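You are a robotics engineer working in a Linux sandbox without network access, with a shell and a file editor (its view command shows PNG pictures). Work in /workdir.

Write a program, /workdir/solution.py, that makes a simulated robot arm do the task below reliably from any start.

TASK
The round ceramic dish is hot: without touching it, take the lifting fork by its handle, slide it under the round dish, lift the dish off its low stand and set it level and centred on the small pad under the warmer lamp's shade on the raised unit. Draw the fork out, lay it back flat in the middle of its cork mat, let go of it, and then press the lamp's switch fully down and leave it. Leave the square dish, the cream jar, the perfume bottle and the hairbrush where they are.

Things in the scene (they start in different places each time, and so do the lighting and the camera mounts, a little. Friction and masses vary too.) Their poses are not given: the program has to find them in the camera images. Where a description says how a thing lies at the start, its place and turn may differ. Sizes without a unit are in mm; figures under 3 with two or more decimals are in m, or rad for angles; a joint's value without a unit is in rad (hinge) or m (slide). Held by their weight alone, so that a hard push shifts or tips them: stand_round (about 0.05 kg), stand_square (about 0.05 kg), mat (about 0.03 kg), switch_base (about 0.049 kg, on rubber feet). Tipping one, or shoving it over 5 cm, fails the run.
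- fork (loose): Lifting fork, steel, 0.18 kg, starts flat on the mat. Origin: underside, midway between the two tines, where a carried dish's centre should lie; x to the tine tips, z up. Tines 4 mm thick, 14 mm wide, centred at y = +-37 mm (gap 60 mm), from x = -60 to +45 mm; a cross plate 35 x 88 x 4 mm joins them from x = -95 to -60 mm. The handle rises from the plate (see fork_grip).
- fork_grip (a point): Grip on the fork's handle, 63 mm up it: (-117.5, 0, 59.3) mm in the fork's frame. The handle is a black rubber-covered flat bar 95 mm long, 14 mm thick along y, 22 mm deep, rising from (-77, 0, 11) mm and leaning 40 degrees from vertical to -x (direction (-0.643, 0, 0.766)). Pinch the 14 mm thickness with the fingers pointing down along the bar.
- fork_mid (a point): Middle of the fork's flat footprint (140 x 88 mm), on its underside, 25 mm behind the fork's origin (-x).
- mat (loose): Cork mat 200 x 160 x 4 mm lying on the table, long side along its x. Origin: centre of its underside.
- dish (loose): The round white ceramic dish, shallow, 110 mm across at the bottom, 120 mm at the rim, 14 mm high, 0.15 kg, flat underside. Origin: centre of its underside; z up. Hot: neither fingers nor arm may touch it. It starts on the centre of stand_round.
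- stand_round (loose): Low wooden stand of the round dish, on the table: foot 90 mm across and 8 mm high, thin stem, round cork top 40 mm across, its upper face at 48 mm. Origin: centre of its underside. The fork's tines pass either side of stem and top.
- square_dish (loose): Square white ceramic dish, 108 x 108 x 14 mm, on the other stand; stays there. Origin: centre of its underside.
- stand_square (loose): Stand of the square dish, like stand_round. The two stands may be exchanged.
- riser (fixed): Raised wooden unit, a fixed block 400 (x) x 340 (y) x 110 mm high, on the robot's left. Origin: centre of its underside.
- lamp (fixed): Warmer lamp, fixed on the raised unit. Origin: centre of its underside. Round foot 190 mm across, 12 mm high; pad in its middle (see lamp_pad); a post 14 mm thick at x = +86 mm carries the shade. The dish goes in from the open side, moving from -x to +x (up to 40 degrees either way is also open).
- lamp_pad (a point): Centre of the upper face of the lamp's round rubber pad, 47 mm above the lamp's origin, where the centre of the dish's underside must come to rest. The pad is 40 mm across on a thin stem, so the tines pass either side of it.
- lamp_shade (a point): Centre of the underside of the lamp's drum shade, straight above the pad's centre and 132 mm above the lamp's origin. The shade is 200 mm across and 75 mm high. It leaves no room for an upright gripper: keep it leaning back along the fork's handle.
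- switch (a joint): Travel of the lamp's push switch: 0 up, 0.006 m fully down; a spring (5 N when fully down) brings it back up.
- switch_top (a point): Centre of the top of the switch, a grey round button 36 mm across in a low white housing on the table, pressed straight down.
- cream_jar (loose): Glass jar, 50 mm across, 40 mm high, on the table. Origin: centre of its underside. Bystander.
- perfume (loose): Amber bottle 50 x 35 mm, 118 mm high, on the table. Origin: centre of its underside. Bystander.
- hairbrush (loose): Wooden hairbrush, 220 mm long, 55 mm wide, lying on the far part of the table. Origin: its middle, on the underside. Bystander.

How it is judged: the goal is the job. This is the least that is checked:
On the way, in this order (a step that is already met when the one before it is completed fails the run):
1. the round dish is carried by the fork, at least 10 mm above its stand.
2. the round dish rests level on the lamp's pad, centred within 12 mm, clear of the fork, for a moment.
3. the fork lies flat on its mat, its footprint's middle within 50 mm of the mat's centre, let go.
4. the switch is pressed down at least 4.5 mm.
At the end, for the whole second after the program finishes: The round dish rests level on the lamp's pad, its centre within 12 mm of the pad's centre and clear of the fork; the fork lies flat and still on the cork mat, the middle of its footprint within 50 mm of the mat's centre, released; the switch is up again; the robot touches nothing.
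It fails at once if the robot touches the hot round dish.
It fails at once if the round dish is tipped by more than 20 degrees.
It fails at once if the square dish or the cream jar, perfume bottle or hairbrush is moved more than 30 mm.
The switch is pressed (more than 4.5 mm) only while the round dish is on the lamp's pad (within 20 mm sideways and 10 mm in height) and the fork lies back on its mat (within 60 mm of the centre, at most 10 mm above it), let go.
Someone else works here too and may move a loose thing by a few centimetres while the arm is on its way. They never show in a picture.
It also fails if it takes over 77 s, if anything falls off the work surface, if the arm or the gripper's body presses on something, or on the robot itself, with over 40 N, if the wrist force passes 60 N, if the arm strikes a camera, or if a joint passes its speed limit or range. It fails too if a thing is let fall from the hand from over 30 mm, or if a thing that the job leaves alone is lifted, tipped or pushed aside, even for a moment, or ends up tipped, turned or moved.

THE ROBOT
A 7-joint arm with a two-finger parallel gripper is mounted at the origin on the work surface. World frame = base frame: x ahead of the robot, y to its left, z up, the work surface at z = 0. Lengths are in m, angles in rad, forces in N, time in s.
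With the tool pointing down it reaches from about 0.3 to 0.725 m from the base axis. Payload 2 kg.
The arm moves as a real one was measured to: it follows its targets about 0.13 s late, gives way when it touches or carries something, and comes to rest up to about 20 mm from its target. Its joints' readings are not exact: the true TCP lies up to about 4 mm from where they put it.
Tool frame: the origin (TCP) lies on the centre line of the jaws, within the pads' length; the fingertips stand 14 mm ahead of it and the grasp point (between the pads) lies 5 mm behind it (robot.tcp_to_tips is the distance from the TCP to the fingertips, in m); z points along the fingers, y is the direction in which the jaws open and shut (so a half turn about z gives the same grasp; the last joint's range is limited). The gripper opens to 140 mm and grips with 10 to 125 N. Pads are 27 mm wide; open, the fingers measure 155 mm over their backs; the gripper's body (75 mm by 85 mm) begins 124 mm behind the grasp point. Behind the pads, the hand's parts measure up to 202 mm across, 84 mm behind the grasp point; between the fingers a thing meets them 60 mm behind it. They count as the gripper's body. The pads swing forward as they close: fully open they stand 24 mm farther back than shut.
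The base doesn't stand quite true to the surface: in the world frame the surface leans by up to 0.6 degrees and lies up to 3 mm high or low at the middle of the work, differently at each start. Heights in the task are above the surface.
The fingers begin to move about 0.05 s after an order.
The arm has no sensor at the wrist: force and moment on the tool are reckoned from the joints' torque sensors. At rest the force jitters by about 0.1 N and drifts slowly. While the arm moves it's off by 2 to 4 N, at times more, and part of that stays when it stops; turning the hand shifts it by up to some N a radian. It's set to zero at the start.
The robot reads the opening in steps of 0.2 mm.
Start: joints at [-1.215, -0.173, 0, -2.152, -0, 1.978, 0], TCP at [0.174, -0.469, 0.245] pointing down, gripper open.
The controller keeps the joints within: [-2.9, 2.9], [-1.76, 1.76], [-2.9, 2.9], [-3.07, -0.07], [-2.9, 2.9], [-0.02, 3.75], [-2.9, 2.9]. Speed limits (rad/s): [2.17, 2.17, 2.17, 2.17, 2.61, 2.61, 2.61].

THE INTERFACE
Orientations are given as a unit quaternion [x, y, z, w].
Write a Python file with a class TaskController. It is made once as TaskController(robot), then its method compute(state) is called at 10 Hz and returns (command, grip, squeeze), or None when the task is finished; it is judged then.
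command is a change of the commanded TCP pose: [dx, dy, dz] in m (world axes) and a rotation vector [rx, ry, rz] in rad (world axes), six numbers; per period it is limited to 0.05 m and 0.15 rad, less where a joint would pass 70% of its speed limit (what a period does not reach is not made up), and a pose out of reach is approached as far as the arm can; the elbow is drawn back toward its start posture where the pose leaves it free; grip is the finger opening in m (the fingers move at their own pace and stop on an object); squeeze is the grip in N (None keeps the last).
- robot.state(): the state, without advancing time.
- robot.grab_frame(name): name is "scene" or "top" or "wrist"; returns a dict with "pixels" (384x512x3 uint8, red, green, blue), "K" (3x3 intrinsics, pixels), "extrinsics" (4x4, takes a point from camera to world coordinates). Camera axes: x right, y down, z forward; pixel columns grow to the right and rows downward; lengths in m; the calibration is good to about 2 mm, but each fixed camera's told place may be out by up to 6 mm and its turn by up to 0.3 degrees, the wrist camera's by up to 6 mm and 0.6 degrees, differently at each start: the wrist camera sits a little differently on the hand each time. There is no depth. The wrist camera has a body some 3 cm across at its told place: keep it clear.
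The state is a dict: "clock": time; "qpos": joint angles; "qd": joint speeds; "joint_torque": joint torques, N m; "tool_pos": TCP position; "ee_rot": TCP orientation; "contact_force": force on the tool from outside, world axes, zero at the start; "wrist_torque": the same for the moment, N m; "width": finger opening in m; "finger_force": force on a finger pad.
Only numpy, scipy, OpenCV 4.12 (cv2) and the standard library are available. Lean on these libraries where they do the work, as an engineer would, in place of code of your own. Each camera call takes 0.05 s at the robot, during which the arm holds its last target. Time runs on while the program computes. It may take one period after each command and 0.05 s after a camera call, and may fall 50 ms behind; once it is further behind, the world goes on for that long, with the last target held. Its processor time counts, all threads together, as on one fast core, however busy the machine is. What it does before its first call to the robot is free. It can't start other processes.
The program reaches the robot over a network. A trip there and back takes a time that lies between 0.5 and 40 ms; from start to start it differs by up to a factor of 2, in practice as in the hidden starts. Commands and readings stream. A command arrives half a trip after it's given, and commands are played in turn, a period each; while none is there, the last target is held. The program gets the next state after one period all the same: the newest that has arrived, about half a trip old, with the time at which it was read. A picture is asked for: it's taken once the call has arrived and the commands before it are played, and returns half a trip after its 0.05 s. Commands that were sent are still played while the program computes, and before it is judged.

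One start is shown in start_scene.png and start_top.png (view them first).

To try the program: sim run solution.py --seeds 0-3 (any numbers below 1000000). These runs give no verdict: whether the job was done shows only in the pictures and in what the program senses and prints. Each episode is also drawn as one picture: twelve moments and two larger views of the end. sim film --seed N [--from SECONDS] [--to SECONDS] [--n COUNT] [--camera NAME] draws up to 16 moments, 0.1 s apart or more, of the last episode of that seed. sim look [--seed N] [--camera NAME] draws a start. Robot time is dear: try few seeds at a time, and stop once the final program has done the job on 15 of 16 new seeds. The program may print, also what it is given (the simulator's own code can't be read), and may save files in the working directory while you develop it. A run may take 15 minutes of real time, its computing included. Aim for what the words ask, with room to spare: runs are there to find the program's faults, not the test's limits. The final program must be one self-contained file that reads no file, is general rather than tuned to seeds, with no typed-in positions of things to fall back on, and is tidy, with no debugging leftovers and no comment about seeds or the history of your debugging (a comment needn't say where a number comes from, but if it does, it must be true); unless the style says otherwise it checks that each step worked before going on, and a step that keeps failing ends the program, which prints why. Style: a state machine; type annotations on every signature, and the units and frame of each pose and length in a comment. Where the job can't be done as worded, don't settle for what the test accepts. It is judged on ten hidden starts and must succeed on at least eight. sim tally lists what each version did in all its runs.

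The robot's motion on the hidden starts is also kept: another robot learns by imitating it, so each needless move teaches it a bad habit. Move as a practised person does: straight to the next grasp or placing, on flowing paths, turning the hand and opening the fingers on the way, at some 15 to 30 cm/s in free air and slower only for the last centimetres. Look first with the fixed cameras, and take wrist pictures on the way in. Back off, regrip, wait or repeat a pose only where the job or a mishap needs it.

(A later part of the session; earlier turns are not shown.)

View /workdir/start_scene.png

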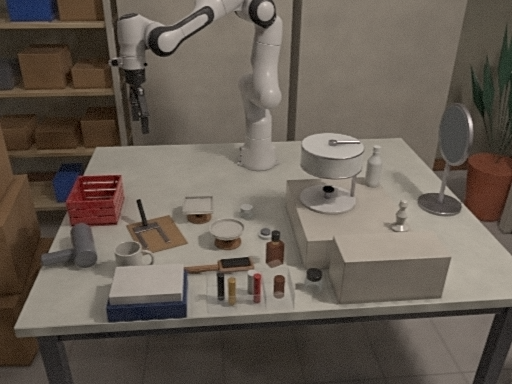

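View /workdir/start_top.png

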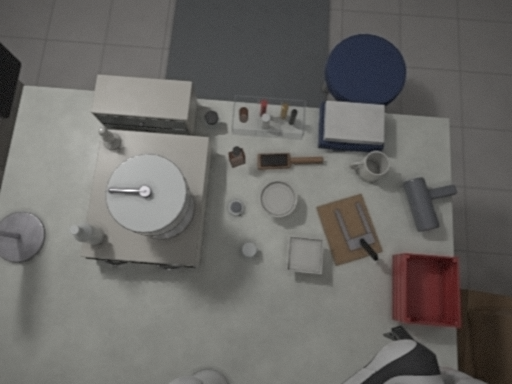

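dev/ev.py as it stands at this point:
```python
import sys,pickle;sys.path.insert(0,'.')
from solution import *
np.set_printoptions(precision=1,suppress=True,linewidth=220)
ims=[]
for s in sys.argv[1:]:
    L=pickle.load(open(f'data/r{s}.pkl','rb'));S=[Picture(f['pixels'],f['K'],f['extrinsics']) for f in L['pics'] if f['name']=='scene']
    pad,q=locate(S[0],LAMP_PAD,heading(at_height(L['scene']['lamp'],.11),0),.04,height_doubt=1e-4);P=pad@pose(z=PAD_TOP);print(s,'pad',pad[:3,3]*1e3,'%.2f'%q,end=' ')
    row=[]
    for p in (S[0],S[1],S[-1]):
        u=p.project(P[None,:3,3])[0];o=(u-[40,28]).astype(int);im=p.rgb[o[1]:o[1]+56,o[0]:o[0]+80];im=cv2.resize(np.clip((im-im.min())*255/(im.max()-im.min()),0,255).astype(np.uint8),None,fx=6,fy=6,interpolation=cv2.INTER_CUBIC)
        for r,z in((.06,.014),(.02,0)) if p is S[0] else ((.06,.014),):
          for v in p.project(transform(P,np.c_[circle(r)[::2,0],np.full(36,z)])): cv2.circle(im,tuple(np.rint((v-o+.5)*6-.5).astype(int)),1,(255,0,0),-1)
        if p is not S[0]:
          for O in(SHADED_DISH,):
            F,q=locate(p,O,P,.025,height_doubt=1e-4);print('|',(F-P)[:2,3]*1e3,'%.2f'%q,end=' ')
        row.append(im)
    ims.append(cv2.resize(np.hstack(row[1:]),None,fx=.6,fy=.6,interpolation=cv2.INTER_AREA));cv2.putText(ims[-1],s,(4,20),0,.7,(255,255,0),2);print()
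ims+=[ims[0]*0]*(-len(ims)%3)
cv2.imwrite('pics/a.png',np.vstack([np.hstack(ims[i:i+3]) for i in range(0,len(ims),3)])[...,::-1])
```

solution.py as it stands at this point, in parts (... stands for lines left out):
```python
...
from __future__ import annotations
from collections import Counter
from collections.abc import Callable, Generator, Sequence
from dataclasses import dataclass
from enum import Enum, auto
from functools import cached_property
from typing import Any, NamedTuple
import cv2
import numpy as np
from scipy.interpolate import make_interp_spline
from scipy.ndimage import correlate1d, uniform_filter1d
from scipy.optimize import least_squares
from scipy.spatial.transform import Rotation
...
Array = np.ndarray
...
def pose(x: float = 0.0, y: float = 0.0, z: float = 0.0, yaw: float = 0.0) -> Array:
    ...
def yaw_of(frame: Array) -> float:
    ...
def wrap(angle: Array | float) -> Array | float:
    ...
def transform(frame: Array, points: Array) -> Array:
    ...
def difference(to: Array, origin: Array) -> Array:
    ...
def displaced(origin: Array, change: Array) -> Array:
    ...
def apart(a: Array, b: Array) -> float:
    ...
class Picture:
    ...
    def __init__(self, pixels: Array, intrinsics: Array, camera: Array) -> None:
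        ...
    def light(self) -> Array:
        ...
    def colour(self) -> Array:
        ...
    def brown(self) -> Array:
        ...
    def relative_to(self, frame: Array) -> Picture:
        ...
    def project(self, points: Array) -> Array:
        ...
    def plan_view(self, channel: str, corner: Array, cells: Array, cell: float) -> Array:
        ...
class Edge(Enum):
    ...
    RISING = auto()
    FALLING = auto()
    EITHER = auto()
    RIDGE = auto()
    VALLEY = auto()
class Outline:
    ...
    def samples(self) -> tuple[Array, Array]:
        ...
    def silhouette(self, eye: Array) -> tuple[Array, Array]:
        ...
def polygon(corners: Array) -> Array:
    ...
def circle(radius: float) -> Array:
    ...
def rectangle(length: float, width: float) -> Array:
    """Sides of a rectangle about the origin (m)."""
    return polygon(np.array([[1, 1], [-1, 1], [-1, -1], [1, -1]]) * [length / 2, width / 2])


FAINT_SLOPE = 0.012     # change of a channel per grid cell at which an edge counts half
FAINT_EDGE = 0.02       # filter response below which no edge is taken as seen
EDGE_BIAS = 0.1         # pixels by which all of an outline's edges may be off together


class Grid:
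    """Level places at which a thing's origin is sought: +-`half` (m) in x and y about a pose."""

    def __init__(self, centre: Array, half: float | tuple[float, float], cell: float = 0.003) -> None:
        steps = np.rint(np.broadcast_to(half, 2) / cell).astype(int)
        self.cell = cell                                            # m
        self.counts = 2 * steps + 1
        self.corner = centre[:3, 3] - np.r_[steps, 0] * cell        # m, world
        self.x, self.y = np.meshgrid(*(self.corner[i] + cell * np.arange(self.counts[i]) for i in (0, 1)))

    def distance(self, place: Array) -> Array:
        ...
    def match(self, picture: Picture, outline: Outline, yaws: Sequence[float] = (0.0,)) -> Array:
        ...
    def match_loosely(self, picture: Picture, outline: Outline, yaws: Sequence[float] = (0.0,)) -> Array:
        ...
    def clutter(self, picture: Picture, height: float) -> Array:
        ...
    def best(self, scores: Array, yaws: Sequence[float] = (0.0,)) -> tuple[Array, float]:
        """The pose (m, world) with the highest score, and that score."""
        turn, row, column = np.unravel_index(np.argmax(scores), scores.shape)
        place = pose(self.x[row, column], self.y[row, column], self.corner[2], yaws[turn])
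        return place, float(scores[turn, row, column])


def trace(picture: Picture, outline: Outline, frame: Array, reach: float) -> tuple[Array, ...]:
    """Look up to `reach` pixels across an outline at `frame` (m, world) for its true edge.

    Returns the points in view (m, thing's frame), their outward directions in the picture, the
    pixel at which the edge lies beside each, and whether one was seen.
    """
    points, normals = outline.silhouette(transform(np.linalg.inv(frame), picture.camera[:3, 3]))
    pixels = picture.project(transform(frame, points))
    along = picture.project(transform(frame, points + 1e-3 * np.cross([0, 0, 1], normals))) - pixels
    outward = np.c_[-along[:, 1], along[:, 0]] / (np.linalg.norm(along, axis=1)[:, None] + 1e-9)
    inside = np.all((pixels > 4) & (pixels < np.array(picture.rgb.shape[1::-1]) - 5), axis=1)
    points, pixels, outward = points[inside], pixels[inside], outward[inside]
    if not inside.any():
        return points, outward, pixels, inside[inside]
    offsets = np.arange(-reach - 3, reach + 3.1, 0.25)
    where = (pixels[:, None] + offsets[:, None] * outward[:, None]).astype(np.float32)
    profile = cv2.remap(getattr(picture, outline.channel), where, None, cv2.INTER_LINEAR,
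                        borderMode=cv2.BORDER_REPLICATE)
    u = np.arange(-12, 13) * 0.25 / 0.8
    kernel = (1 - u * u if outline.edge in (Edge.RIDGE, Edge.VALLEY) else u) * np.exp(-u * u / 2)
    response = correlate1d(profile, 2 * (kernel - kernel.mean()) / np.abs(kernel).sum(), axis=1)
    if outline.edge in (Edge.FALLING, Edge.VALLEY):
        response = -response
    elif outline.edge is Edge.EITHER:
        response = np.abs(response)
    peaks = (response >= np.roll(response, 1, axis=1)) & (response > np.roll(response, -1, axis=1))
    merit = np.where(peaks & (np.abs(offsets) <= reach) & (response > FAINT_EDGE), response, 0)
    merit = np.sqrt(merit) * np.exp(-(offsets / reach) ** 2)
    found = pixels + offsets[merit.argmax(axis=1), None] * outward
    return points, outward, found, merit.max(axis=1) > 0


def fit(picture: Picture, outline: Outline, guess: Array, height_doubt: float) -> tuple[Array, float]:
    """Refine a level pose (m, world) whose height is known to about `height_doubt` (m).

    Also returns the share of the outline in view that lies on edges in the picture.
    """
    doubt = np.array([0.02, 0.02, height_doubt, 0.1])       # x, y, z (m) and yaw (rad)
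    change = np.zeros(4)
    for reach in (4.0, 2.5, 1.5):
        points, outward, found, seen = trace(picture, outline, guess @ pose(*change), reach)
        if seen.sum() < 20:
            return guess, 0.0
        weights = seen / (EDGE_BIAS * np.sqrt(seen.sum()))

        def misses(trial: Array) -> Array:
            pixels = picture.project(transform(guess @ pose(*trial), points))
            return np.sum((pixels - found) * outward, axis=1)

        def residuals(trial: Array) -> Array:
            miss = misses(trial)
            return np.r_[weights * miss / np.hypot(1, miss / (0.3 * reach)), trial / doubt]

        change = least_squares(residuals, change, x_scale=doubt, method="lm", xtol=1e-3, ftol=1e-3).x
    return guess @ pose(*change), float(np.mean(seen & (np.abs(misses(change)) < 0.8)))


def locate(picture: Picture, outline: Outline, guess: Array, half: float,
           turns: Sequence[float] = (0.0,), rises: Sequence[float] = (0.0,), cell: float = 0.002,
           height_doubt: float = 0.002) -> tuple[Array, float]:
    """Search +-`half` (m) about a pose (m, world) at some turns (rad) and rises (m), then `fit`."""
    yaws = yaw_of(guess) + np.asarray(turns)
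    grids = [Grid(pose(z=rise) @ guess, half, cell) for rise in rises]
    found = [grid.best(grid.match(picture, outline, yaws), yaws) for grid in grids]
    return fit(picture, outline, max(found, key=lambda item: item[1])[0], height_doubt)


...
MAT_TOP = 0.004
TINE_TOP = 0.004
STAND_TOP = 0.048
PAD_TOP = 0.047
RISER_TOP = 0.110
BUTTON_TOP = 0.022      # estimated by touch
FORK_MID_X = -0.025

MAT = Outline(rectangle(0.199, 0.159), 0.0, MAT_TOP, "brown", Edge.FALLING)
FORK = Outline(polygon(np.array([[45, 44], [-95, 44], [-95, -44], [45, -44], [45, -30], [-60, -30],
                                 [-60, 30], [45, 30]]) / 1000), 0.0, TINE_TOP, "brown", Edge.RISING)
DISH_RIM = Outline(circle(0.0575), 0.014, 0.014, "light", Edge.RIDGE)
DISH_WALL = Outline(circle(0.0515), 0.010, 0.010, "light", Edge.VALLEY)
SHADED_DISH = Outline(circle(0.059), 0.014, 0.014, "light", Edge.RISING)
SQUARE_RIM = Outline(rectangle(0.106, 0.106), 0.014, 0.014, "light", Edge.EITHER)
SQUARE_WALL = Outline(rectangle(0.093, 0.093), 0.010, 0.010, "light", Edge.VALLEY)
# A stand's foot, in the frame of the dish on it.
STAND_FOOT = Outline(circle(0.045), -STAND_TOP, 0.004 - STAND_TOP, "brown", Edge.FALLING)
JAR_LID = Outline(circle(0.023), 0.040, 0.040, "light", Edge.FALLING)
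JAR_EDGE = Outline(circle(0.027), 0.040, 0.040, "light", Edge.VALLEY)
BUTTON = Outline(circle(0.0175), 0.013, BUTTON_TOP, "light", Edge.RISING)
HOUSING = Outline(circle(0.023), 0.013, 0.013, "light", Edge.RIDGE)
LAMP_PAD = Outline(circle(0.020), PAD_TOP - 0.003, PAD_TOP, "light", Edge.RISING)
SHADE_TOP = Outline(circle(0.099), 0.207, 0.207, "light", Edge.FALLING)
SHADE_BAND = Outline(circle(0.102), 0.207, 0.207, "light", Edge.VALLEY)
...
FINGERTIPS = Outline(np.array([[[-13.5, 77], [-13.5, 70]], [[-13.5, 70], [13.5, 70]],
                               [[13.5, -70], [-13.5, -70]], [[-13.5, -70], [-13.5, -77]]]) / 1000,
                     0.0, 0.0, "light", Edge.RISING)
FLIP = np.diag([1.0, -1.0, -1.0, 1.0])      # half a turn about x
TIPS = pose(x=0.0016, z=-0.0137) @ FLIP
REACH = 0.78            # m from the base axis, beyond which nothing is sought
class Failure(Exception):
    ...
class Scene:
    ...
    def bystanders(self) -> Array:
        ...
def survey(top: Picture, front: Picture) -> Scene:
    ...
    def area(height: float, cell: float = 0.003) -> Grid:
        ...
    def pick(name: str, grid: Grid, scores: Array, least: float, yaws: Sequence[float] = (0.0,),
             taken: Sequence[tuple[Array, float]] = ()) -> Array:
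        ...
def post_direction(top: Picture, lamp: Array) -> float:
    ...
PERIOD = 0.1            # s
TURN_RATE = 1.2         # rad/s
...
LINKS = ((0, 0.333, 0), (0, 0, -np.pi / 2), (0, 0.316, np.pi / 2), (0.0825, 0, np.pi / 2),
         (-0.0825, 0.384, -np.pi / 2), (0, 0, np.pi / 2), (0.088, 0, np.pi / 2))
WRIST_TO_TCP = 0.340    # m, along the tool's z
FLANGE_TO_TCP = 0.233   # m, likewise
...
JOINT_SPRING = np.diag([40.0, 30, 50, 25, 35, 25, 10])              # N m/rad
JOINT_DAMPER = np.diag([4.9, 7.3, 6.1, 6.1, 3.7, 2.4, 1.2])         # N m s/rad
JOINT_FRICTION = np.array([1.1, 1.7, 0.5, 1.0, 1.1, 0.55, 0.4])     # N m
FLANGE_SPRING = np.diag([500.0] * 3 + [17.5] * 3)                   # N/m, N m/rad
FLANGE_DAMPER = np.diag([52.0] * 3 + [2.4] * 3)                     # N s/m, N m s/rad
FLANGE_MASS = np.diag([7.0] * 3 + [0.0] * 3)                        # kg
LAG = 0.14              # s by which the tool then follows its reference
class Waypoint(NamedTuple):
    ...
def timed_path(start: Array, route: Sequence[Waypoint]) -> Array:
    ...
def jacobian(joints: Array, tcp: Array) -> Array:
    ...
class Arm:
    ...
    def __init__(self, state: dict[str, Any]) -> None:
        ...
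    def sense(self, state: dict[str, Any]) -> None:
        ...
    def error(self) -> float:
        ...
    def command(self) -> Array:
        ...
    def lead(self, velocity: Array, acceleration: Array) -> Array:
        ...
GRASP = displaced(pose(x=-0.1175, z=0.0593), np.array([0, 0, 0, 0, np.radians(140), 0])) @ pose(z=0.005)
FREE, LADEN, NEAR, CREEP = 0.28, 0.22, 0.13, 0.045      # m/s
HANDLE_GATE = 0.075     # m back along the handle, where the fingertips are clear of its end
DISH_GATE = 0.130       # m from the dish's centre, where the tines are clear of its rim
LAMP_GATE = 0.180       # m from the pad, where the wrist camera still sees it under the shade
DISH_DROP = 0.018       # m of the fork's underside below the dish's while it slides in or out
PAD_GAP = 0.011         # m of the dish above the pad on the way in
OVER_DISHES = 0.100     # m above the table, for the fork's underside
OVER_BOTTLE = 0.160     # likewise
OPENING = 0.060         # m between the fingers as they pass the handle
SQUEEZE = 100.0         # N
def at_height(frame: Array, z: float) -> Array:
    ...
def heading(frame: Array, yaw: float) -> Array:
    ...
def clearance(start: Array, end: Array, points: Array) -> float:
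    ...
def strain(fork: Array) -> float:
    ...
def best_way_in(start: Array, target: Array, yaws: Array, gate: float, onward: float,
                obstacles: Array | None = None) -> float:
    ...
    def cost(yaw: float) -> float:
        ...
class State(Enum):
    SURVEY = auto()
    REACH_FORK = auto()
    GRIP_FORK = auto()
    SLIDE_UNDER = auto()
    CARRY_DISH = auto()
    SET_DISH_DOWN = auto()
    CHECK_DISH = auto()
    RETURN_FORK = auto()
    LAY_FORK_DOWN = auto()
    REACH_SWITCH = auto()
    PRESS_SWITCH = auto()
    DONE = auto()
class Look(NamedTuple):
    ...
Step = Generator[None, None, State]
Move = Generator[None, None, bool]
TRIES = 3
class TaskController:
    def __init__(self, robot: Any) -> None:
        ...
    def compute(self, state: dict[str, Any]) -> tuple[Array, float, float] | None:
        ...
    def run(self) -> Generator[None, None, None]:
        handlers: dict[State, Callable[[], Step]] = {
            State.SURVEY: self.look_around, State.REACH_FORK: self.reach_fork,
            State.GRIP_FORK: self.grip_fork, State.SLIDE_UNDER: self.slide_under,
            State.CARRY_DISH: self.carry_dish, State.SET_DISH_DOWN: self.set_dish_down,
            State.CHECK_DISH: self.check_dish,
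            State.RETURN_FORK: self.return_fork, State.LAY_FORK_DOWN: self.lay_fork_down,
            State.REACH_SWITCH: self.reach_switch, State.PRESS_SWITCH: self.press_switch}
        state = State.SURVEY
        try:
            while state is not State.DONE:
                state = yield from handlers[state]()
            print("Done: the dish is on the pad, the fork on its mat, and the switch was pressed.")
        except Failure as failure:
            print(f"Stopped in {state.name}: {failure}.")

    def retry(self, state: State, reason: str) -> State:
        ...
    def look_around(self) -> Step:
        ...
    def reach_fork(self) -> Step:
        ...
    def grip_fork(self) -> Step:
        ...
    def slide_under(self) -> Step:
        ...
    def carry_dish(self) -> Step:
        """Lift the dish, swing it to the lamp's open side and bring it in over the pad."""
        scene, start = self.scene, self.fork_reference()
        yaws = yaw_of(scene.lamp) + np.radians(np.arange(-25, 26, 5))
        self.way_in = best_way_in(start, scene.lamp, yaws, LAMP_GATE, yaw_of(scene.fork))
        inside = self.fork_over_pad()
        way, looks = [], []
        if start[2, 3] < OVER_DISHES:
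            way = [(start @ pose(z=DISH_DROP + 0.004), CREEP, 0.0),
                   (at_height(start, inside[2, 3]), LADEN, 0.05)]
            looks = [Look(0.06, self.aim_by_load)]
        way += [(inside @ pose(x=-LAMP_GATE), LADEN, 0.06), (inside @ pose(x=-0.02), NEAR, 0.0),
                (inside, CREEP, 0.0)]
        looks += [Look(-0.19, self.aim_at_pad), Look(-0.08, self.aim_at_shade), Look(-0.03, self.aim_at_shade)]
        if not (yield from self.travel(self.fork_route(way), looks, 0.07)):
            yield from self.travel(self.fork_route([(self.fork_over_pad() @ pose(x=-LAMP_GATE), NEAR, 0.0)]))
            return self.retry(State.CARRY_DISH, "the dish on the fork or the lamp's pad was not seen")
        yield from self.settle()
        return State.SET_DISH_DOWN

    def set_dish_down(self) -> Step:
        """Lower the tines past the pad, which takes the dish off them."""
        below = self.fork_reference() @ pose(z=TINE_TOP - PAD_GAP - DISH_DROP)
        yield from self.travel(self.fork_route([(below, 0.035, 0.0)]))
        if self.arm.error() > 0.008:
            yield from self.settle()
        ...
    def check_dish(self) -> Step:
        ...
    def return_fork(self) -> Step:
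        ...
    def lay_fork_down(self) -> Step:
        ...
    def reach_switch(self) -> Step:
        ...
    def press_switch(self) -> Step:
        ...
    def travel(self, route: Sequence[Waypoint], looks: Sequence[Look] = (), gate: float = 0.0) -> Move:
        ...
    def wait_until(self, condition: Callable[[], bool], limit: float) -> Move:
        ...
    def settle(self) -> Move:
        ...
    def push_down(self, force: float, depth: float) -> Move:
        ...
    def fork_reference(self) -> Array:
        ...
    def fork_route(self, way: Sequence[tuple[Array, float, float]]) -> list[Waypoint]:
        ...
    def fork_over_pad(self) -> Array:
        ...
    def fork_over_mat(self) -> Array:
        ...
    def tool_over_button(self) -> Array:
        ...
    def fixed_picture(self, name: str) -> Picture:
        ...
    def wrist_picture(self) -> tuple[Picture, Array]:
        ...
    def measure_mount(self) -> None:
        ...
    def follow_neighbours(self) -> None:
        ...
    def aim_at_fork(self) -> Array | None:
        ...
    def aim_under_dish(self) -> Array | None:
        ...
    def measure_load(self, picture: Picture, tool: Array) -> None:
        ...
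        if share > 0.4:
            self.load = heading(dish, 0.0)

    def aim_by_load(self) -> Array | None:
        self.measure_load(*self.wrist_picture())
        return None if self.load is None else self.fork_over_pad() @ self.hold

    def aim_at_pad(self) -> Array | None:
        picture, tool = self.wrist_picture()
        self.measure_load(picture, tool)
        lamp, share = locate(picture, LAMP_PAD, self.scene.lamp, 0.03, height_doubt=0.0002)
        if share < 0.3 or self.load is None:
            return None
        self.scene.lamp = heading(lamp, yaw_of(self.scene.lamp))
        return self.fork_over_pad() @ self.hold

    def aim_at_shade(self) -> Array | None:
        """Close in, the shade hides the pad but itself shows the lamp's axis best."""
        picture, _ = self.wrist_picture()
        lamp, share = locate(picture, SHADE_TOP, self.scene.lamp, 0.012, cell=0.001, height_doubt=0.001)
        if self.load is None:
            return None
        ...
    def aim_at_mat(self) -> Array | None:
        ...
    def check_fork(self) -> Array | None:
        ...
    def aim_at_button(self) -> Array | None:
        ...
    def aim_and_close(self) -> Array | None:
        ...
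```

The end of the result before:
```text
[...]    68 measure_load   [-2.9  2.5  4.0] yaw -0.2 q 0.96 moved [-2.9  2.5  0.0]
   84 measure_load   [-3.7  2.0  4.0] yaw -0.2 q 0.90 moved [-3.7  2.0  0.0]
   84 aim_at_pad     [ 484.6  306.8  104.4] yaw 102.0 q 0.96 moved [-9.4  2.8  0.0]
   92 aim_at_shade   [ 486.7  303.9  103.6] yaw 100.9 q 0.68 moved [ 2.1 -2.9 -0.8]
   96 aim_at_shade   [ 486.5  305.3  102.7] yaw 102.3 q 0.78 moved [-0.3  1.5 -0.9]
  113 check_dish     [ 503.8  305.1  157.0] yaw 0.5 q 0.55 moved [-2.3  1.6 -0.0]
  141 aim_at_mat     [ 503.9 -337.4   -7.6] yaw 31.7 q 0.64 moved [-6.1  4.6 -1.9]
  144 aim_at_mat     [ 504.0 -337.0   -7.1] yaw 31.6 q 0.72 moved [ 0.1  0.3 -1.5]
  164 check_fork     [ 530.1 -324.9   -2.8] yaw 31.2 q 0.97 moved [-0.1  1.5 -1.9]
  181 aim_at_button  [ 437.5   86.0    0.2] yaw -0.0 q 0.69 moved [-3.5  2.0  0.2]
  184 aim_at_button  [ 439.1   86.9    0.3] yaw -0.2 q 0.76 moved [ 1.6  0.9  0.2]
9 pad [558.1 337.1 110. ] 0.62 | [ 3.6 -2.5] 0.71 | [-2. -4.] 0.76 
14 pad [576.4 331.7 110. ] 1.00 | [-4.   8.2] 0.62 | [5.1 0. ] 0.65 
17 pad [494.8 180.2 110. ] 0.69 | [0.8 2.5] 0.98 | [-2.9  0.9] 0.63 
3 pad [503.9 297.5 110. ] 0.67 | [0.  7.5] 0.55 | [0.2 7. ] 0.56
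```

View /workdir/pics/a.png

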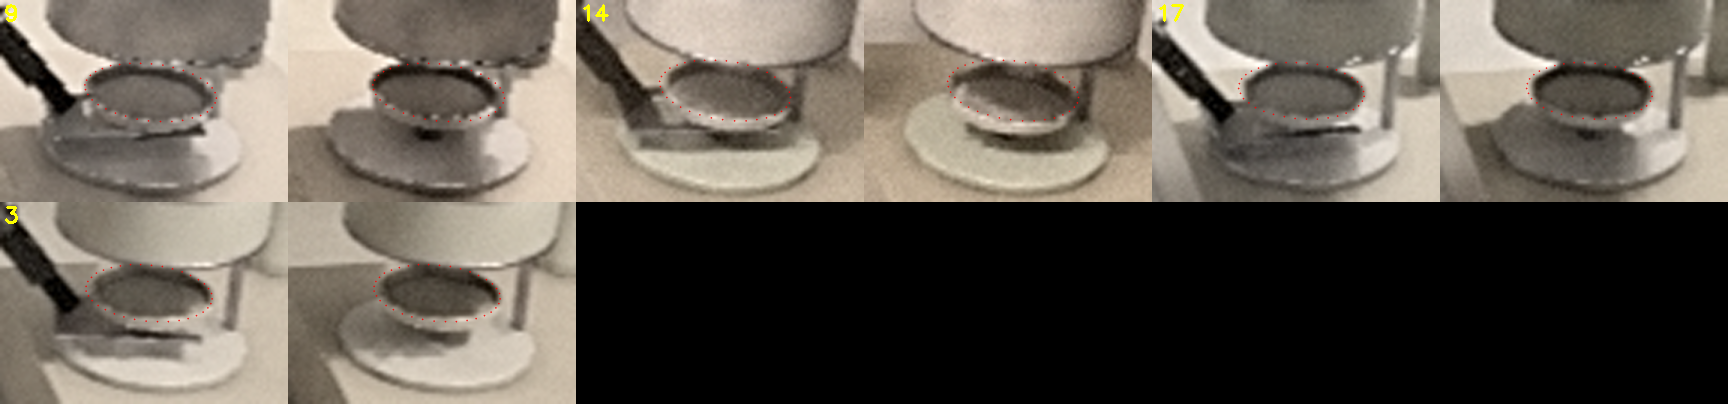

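```bash
cd /workdir; python3 - <<'E'
s=open('solution.py').read()
def rep(a,b):
    global s
    assert s.count(a)==1,(s.count(a),a);s=s.replace(a,b)
def cut(a,b,new):
    global s
    i=s.index(a);j=s.index(b,i);s=s[:i]+new+s[j:]
cut("EDGE_BIAS = ","\n\n\nclass Grid","EDGE_NOISE = 0.1        # pixels by which an outline's edges are off on the whole\nEDGE_SWELL = 0.5        # pixels by which glare and blur make an outline look larger or smaller")
rep("def trace(picture: Picture, outline: Outline, frame: Array, reach: float) -> tuple[Array, ...]:","def trace(picture: Picture, outline: Outline, frame: Array, swell: float, reach: float) -> tuple[Array, ...]:")
rep("    Returns the points in view (m,","    The outline is taken to look `swell` pixels larger all round than it is.\n    Returns the points in view (m,")
rep("    points, pixels, outward = points[inside], pixels[inside], outward[inside]","    points, pixels, outward = points[inside], (pixels + swell * outward)[inside], outward[inside]")
cut("    doubt = np.array([0.02","\n\ndef locate",'''    doubt = np.array([0.02, 0.02, height_doubt, 0.1, EDGE_SWELL])   # x, y, z (m), yaw (rad), swell (pixels)
    change = np.zeros(5)
    for reach in (4.0, 2.5, 1.5):
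        points, outward, found, seen = trace(picture, outline, guess @ pose(*change[:4]), change[4], reach)
        if seen.sum() < 20:
            return guess, 0.0
        weights = seen / (EDGE_NOISE * np.sqrt(seen.sum()))

        def misses(trial: Array) -> Array:
            pixels = picture.project(transform(guess @ pose(*trial[:4]), points))
            return np.sum((pixels - found) * outward, axis=1) + trial[4]

        def residuals(trial: Array) -> Array:
            miss = misses(trial)
            return np.r_[weights * miss / np.hypot(1, miss / (0.5 * reach)), trial / doubt]

        change = least_squares(residuals, change, x_scale=doubt, method="lm", xtol=1e-3, ftol=1e-3).x
    return guess @ pose(*change[:4]), float(np.mean(seen & (np.abs(misses(change)) < 0.8)))
''')
rep("SHADED_DISH = Outline(circle(0.059)","SHADED_DISH = Outline(circle(0.057)")
open('solution.py','w').write(s)
E
cat > dev/t9.py <<'E'
import sys,pickle;sys.path.insert(0,'.')
from solution import *
np.set_printoptions(precision=1,suppress=True,linewidth=250,sign=' ',floatmode='fixed')
for s in sys.argv[1:]:
    L=pickle.load(open(f'data/r{s}.pkl','rb'));fs=[f for f in L['pics'] if f['name']=='scene'];S=[Picture(f['pixels'],f['K'],f['extrinsics']) for f in fs]
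    g=heading(at_height(L['scene']['lamp'],.11),0);pads=[locate(S[0],LAMP_PAD,pose(d,d)@g,.04,height_doubt=1e-4) for d in(0,.0007,.0013)]
    P=pads[0][0]@pose(z=PAD_TOP);r=(P[:3,3]-S[0].camera[:3,3])[:2];r/=np.linalg.norm(r);B=np.array([r,[r[1],-r[0]]])
    print('==',s,'pad',[(B@(p[0]-P)[:2,3]*1e3,round(p[1],2)) for p in pads[1:]])
    ds=[locate(p,SHADED_DISH,P,.025,height_doubt=1e-4) for p in S[1:]];print('  dish along/cross',[(B@(d-P)[:2,3]*1e3,round(q,2)) for d,q in ds])
    log=[l for l in L['log'] if l['tag']=='set_dish_down'];z0=log[0]['T'][2,3];l=next(l for l in log if l['T'][2,3]<z0-.011)
    placed=l['T']@np.linalg.inv(L['hold'])@L['load'];truth=B@placed[:2,3]-B@(ds[0][0]-P)[:2,3];print('  est - truth',end=' ')
    for c in L['loc']:
        if c['who'] in('aim_at_pad','aim_at_shade'):
            f=L['pics'][c['pic']];p=Picture(f['pixels'],f['K'],c['cam'])
            if c['who']=='aim_at_pad': F,q=locate(p,LAMP_PAD,c['guess'],.03,height_doubt=.0002);F0=F;print('pad',(B@F[:2,3]-truth)*1e3,'%.1f %.2f'%(F[2,3]*1e3,q),end=' ')
            else:
              for hd in(.0002,.003):
                F,q=locate(p,SHADE_TOP,F0,.012,cell=.001,height_doubt=hd);print('sh',(B@F[:2,3]-truth)*1e3,'%.1f %.2f'%(F[2,3]*1e3,q),end=' ')
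    print()
    print('  fork z',[np.round(locate(Picture(L['pics'][c['pic']]['pixels'],f['K'],c['cam']),FORK,at_height(c['F'],.004),.02,height_doubt=.02)[0][2,3]*1e3,1).item() for c in L['loc'] if c['outs']==['FORK']],'mat z',[np.round(locate(Picture(L['pics'][c['pic']]['pixels'],f['K'],c['cam']),MAT,at_height(L['scene']['mat'],0),.02,height_doubt=.02)[0][2,3]*1e3,1).item() for c in L['loc'] if c['outs']==['FORK']],'press',round(min(l['T'][2,3] for l in L['log'])*1e3,1))
E
python3 dev/t9.py 4 6 9 14 17 3
```

```text
== 4 pad [(array([ 0.0, -0.0]), 1.0), (array([-0.1,  0.1]), 1.0)]
  dish along/cross [(array([  0.1, -11.3]), 1.0)]
  est - truth pad [ 1.4 -3.3] 110.0 0.93 pad [-0.2 -9.4] 114.0 0.71 sh [-4.6 -6.4] 113.9 0.75 sh [-3.0 -3.2] 111.3 0.80 
  fork z [4.9, 5.7, 5.1, 5.8, 4.5] mat z [-2.9, -3.3, -3.0, -1.5, -0.9] press 31.2
== 6 pad [(array([-0.1,  0.0]), 0.96), (array([ 0.0, -0.2]), 0.96)]
  dish along/cross [(array([ 1.9,  1.7]), 0.97), (array([ 1.9,  1.5]), 1.0)]
  est - truth pad [ 2.0  0.8] 110.1 0.93 sh [-2.7  1.7] 110.1 0.86 sh [-2.8  1.4] 110.3 0.86 sh [-2.0  2.5] 110.1 0.81 sh [-2.0  2.4] 110.2 0.80 
  fork z [3.0, 3.7, 4.1, 5.1, 4.4] mat z [-5.8, -4.5, -3.0, -2.2, -3.1] press 31.0
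== 9 pad [(array([ 0.0,  0.0]), 1.0), (array([-0.1,  0.0]), 1.0)]
  dish along/cross [(array([-2.5,  2.5]), 0.91), (array([ 1.1, -0.2]), 0.92), (array([ 1.8, -0.3]), 0.85)]
  est - truth pad [ 1.5 -1.8] 108.1 0.93 sh [-3.3 -5.3] 108.0 0.86 sh [-1.7 -2.6] 105.8 0.95 sh [-2.4 -0.9] 108.0 0.51 sh [-1.0  1.5] 105.6 0.70 
  fork z [3.8, 3.0, 2.4, 3.0, 4.3] mat z [-0.4, -1.9, -2.6, -1.7, -0.4] press 27.4
== 14 pad [(array([ 0.0, -0.1]), 1.0), (array([-0.0, -0.0]), 1.0)]
  dish along/cross [(array([ 3.4,  3.2]), 0.82), (array([-5.0,  0.2]), 0.82), (array([-5.3, -0.6]), 0.81)]
  est - truth pad [ 5.3 -3.1] 108.1 0.99 sh [ 2.9 -2.6] 108.0 0.78 sh [ 4.2  0.2] 105.6 1.00 sh [ 3.0 -1.8] 107.9 0.65 sh [ 4.0  0.3] 105.8 0.93 
  fork z [2.3, 2.8, 2.7, 3.6, 3.4] mat z [-4.6, -3.9, -3.3, -2.6, -3.1] press 27.2
== 17 pad [(array([ 0.1,  0.0]), 1.0), (array([ 0.0,  0.0]), 1.0)]
  dish along/cross [(array([ 0.2, -1.2]), 0.99), (array([ 0.2, -1.4]), 1.0)]
  est - truth pad [ 1.0  1.6] 107.7 0.97 sh [-0.9 -4.2] 107.7 0.97 sh [-1.7 -5.4] 108.7 0.96 sh [ 0.2 -1.1] 107.8 0.64 sh [-0.9 -2.4] 109.2 0.80 
  fork z [2.1, 2.0, 1.7, 2.4, 1.4] mat z [-3.9, -4.2, -3.9, -3.5, -4.3] press 29.3
== 3 pad [(array([ 0.0, -0.0]), 1.0), (array([ 0.1, -0.0]), 1.0)]
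  dish along/cross [(array([ 2.7, -0.3]), 0.9), (array([ 2.7, -0.4]), 0.89)]
  est - truth pad [ 4.5 -0.4] 104.4 0.96 sh [ 2.5 -4.1] 104.3 0.72 sh [ 2.8  0.8] 101.0 0.81 sh [ 1.3 -2.1] 104.3 0.62 sh [ 2.3 -0.9] 102.5 0.75 
  fork z [-2.9, -2.5, -1.8, -1.5, -2.9] mat z [-8.5, -7.7, -7.4, -7.0, -7.5] press 24.7
```

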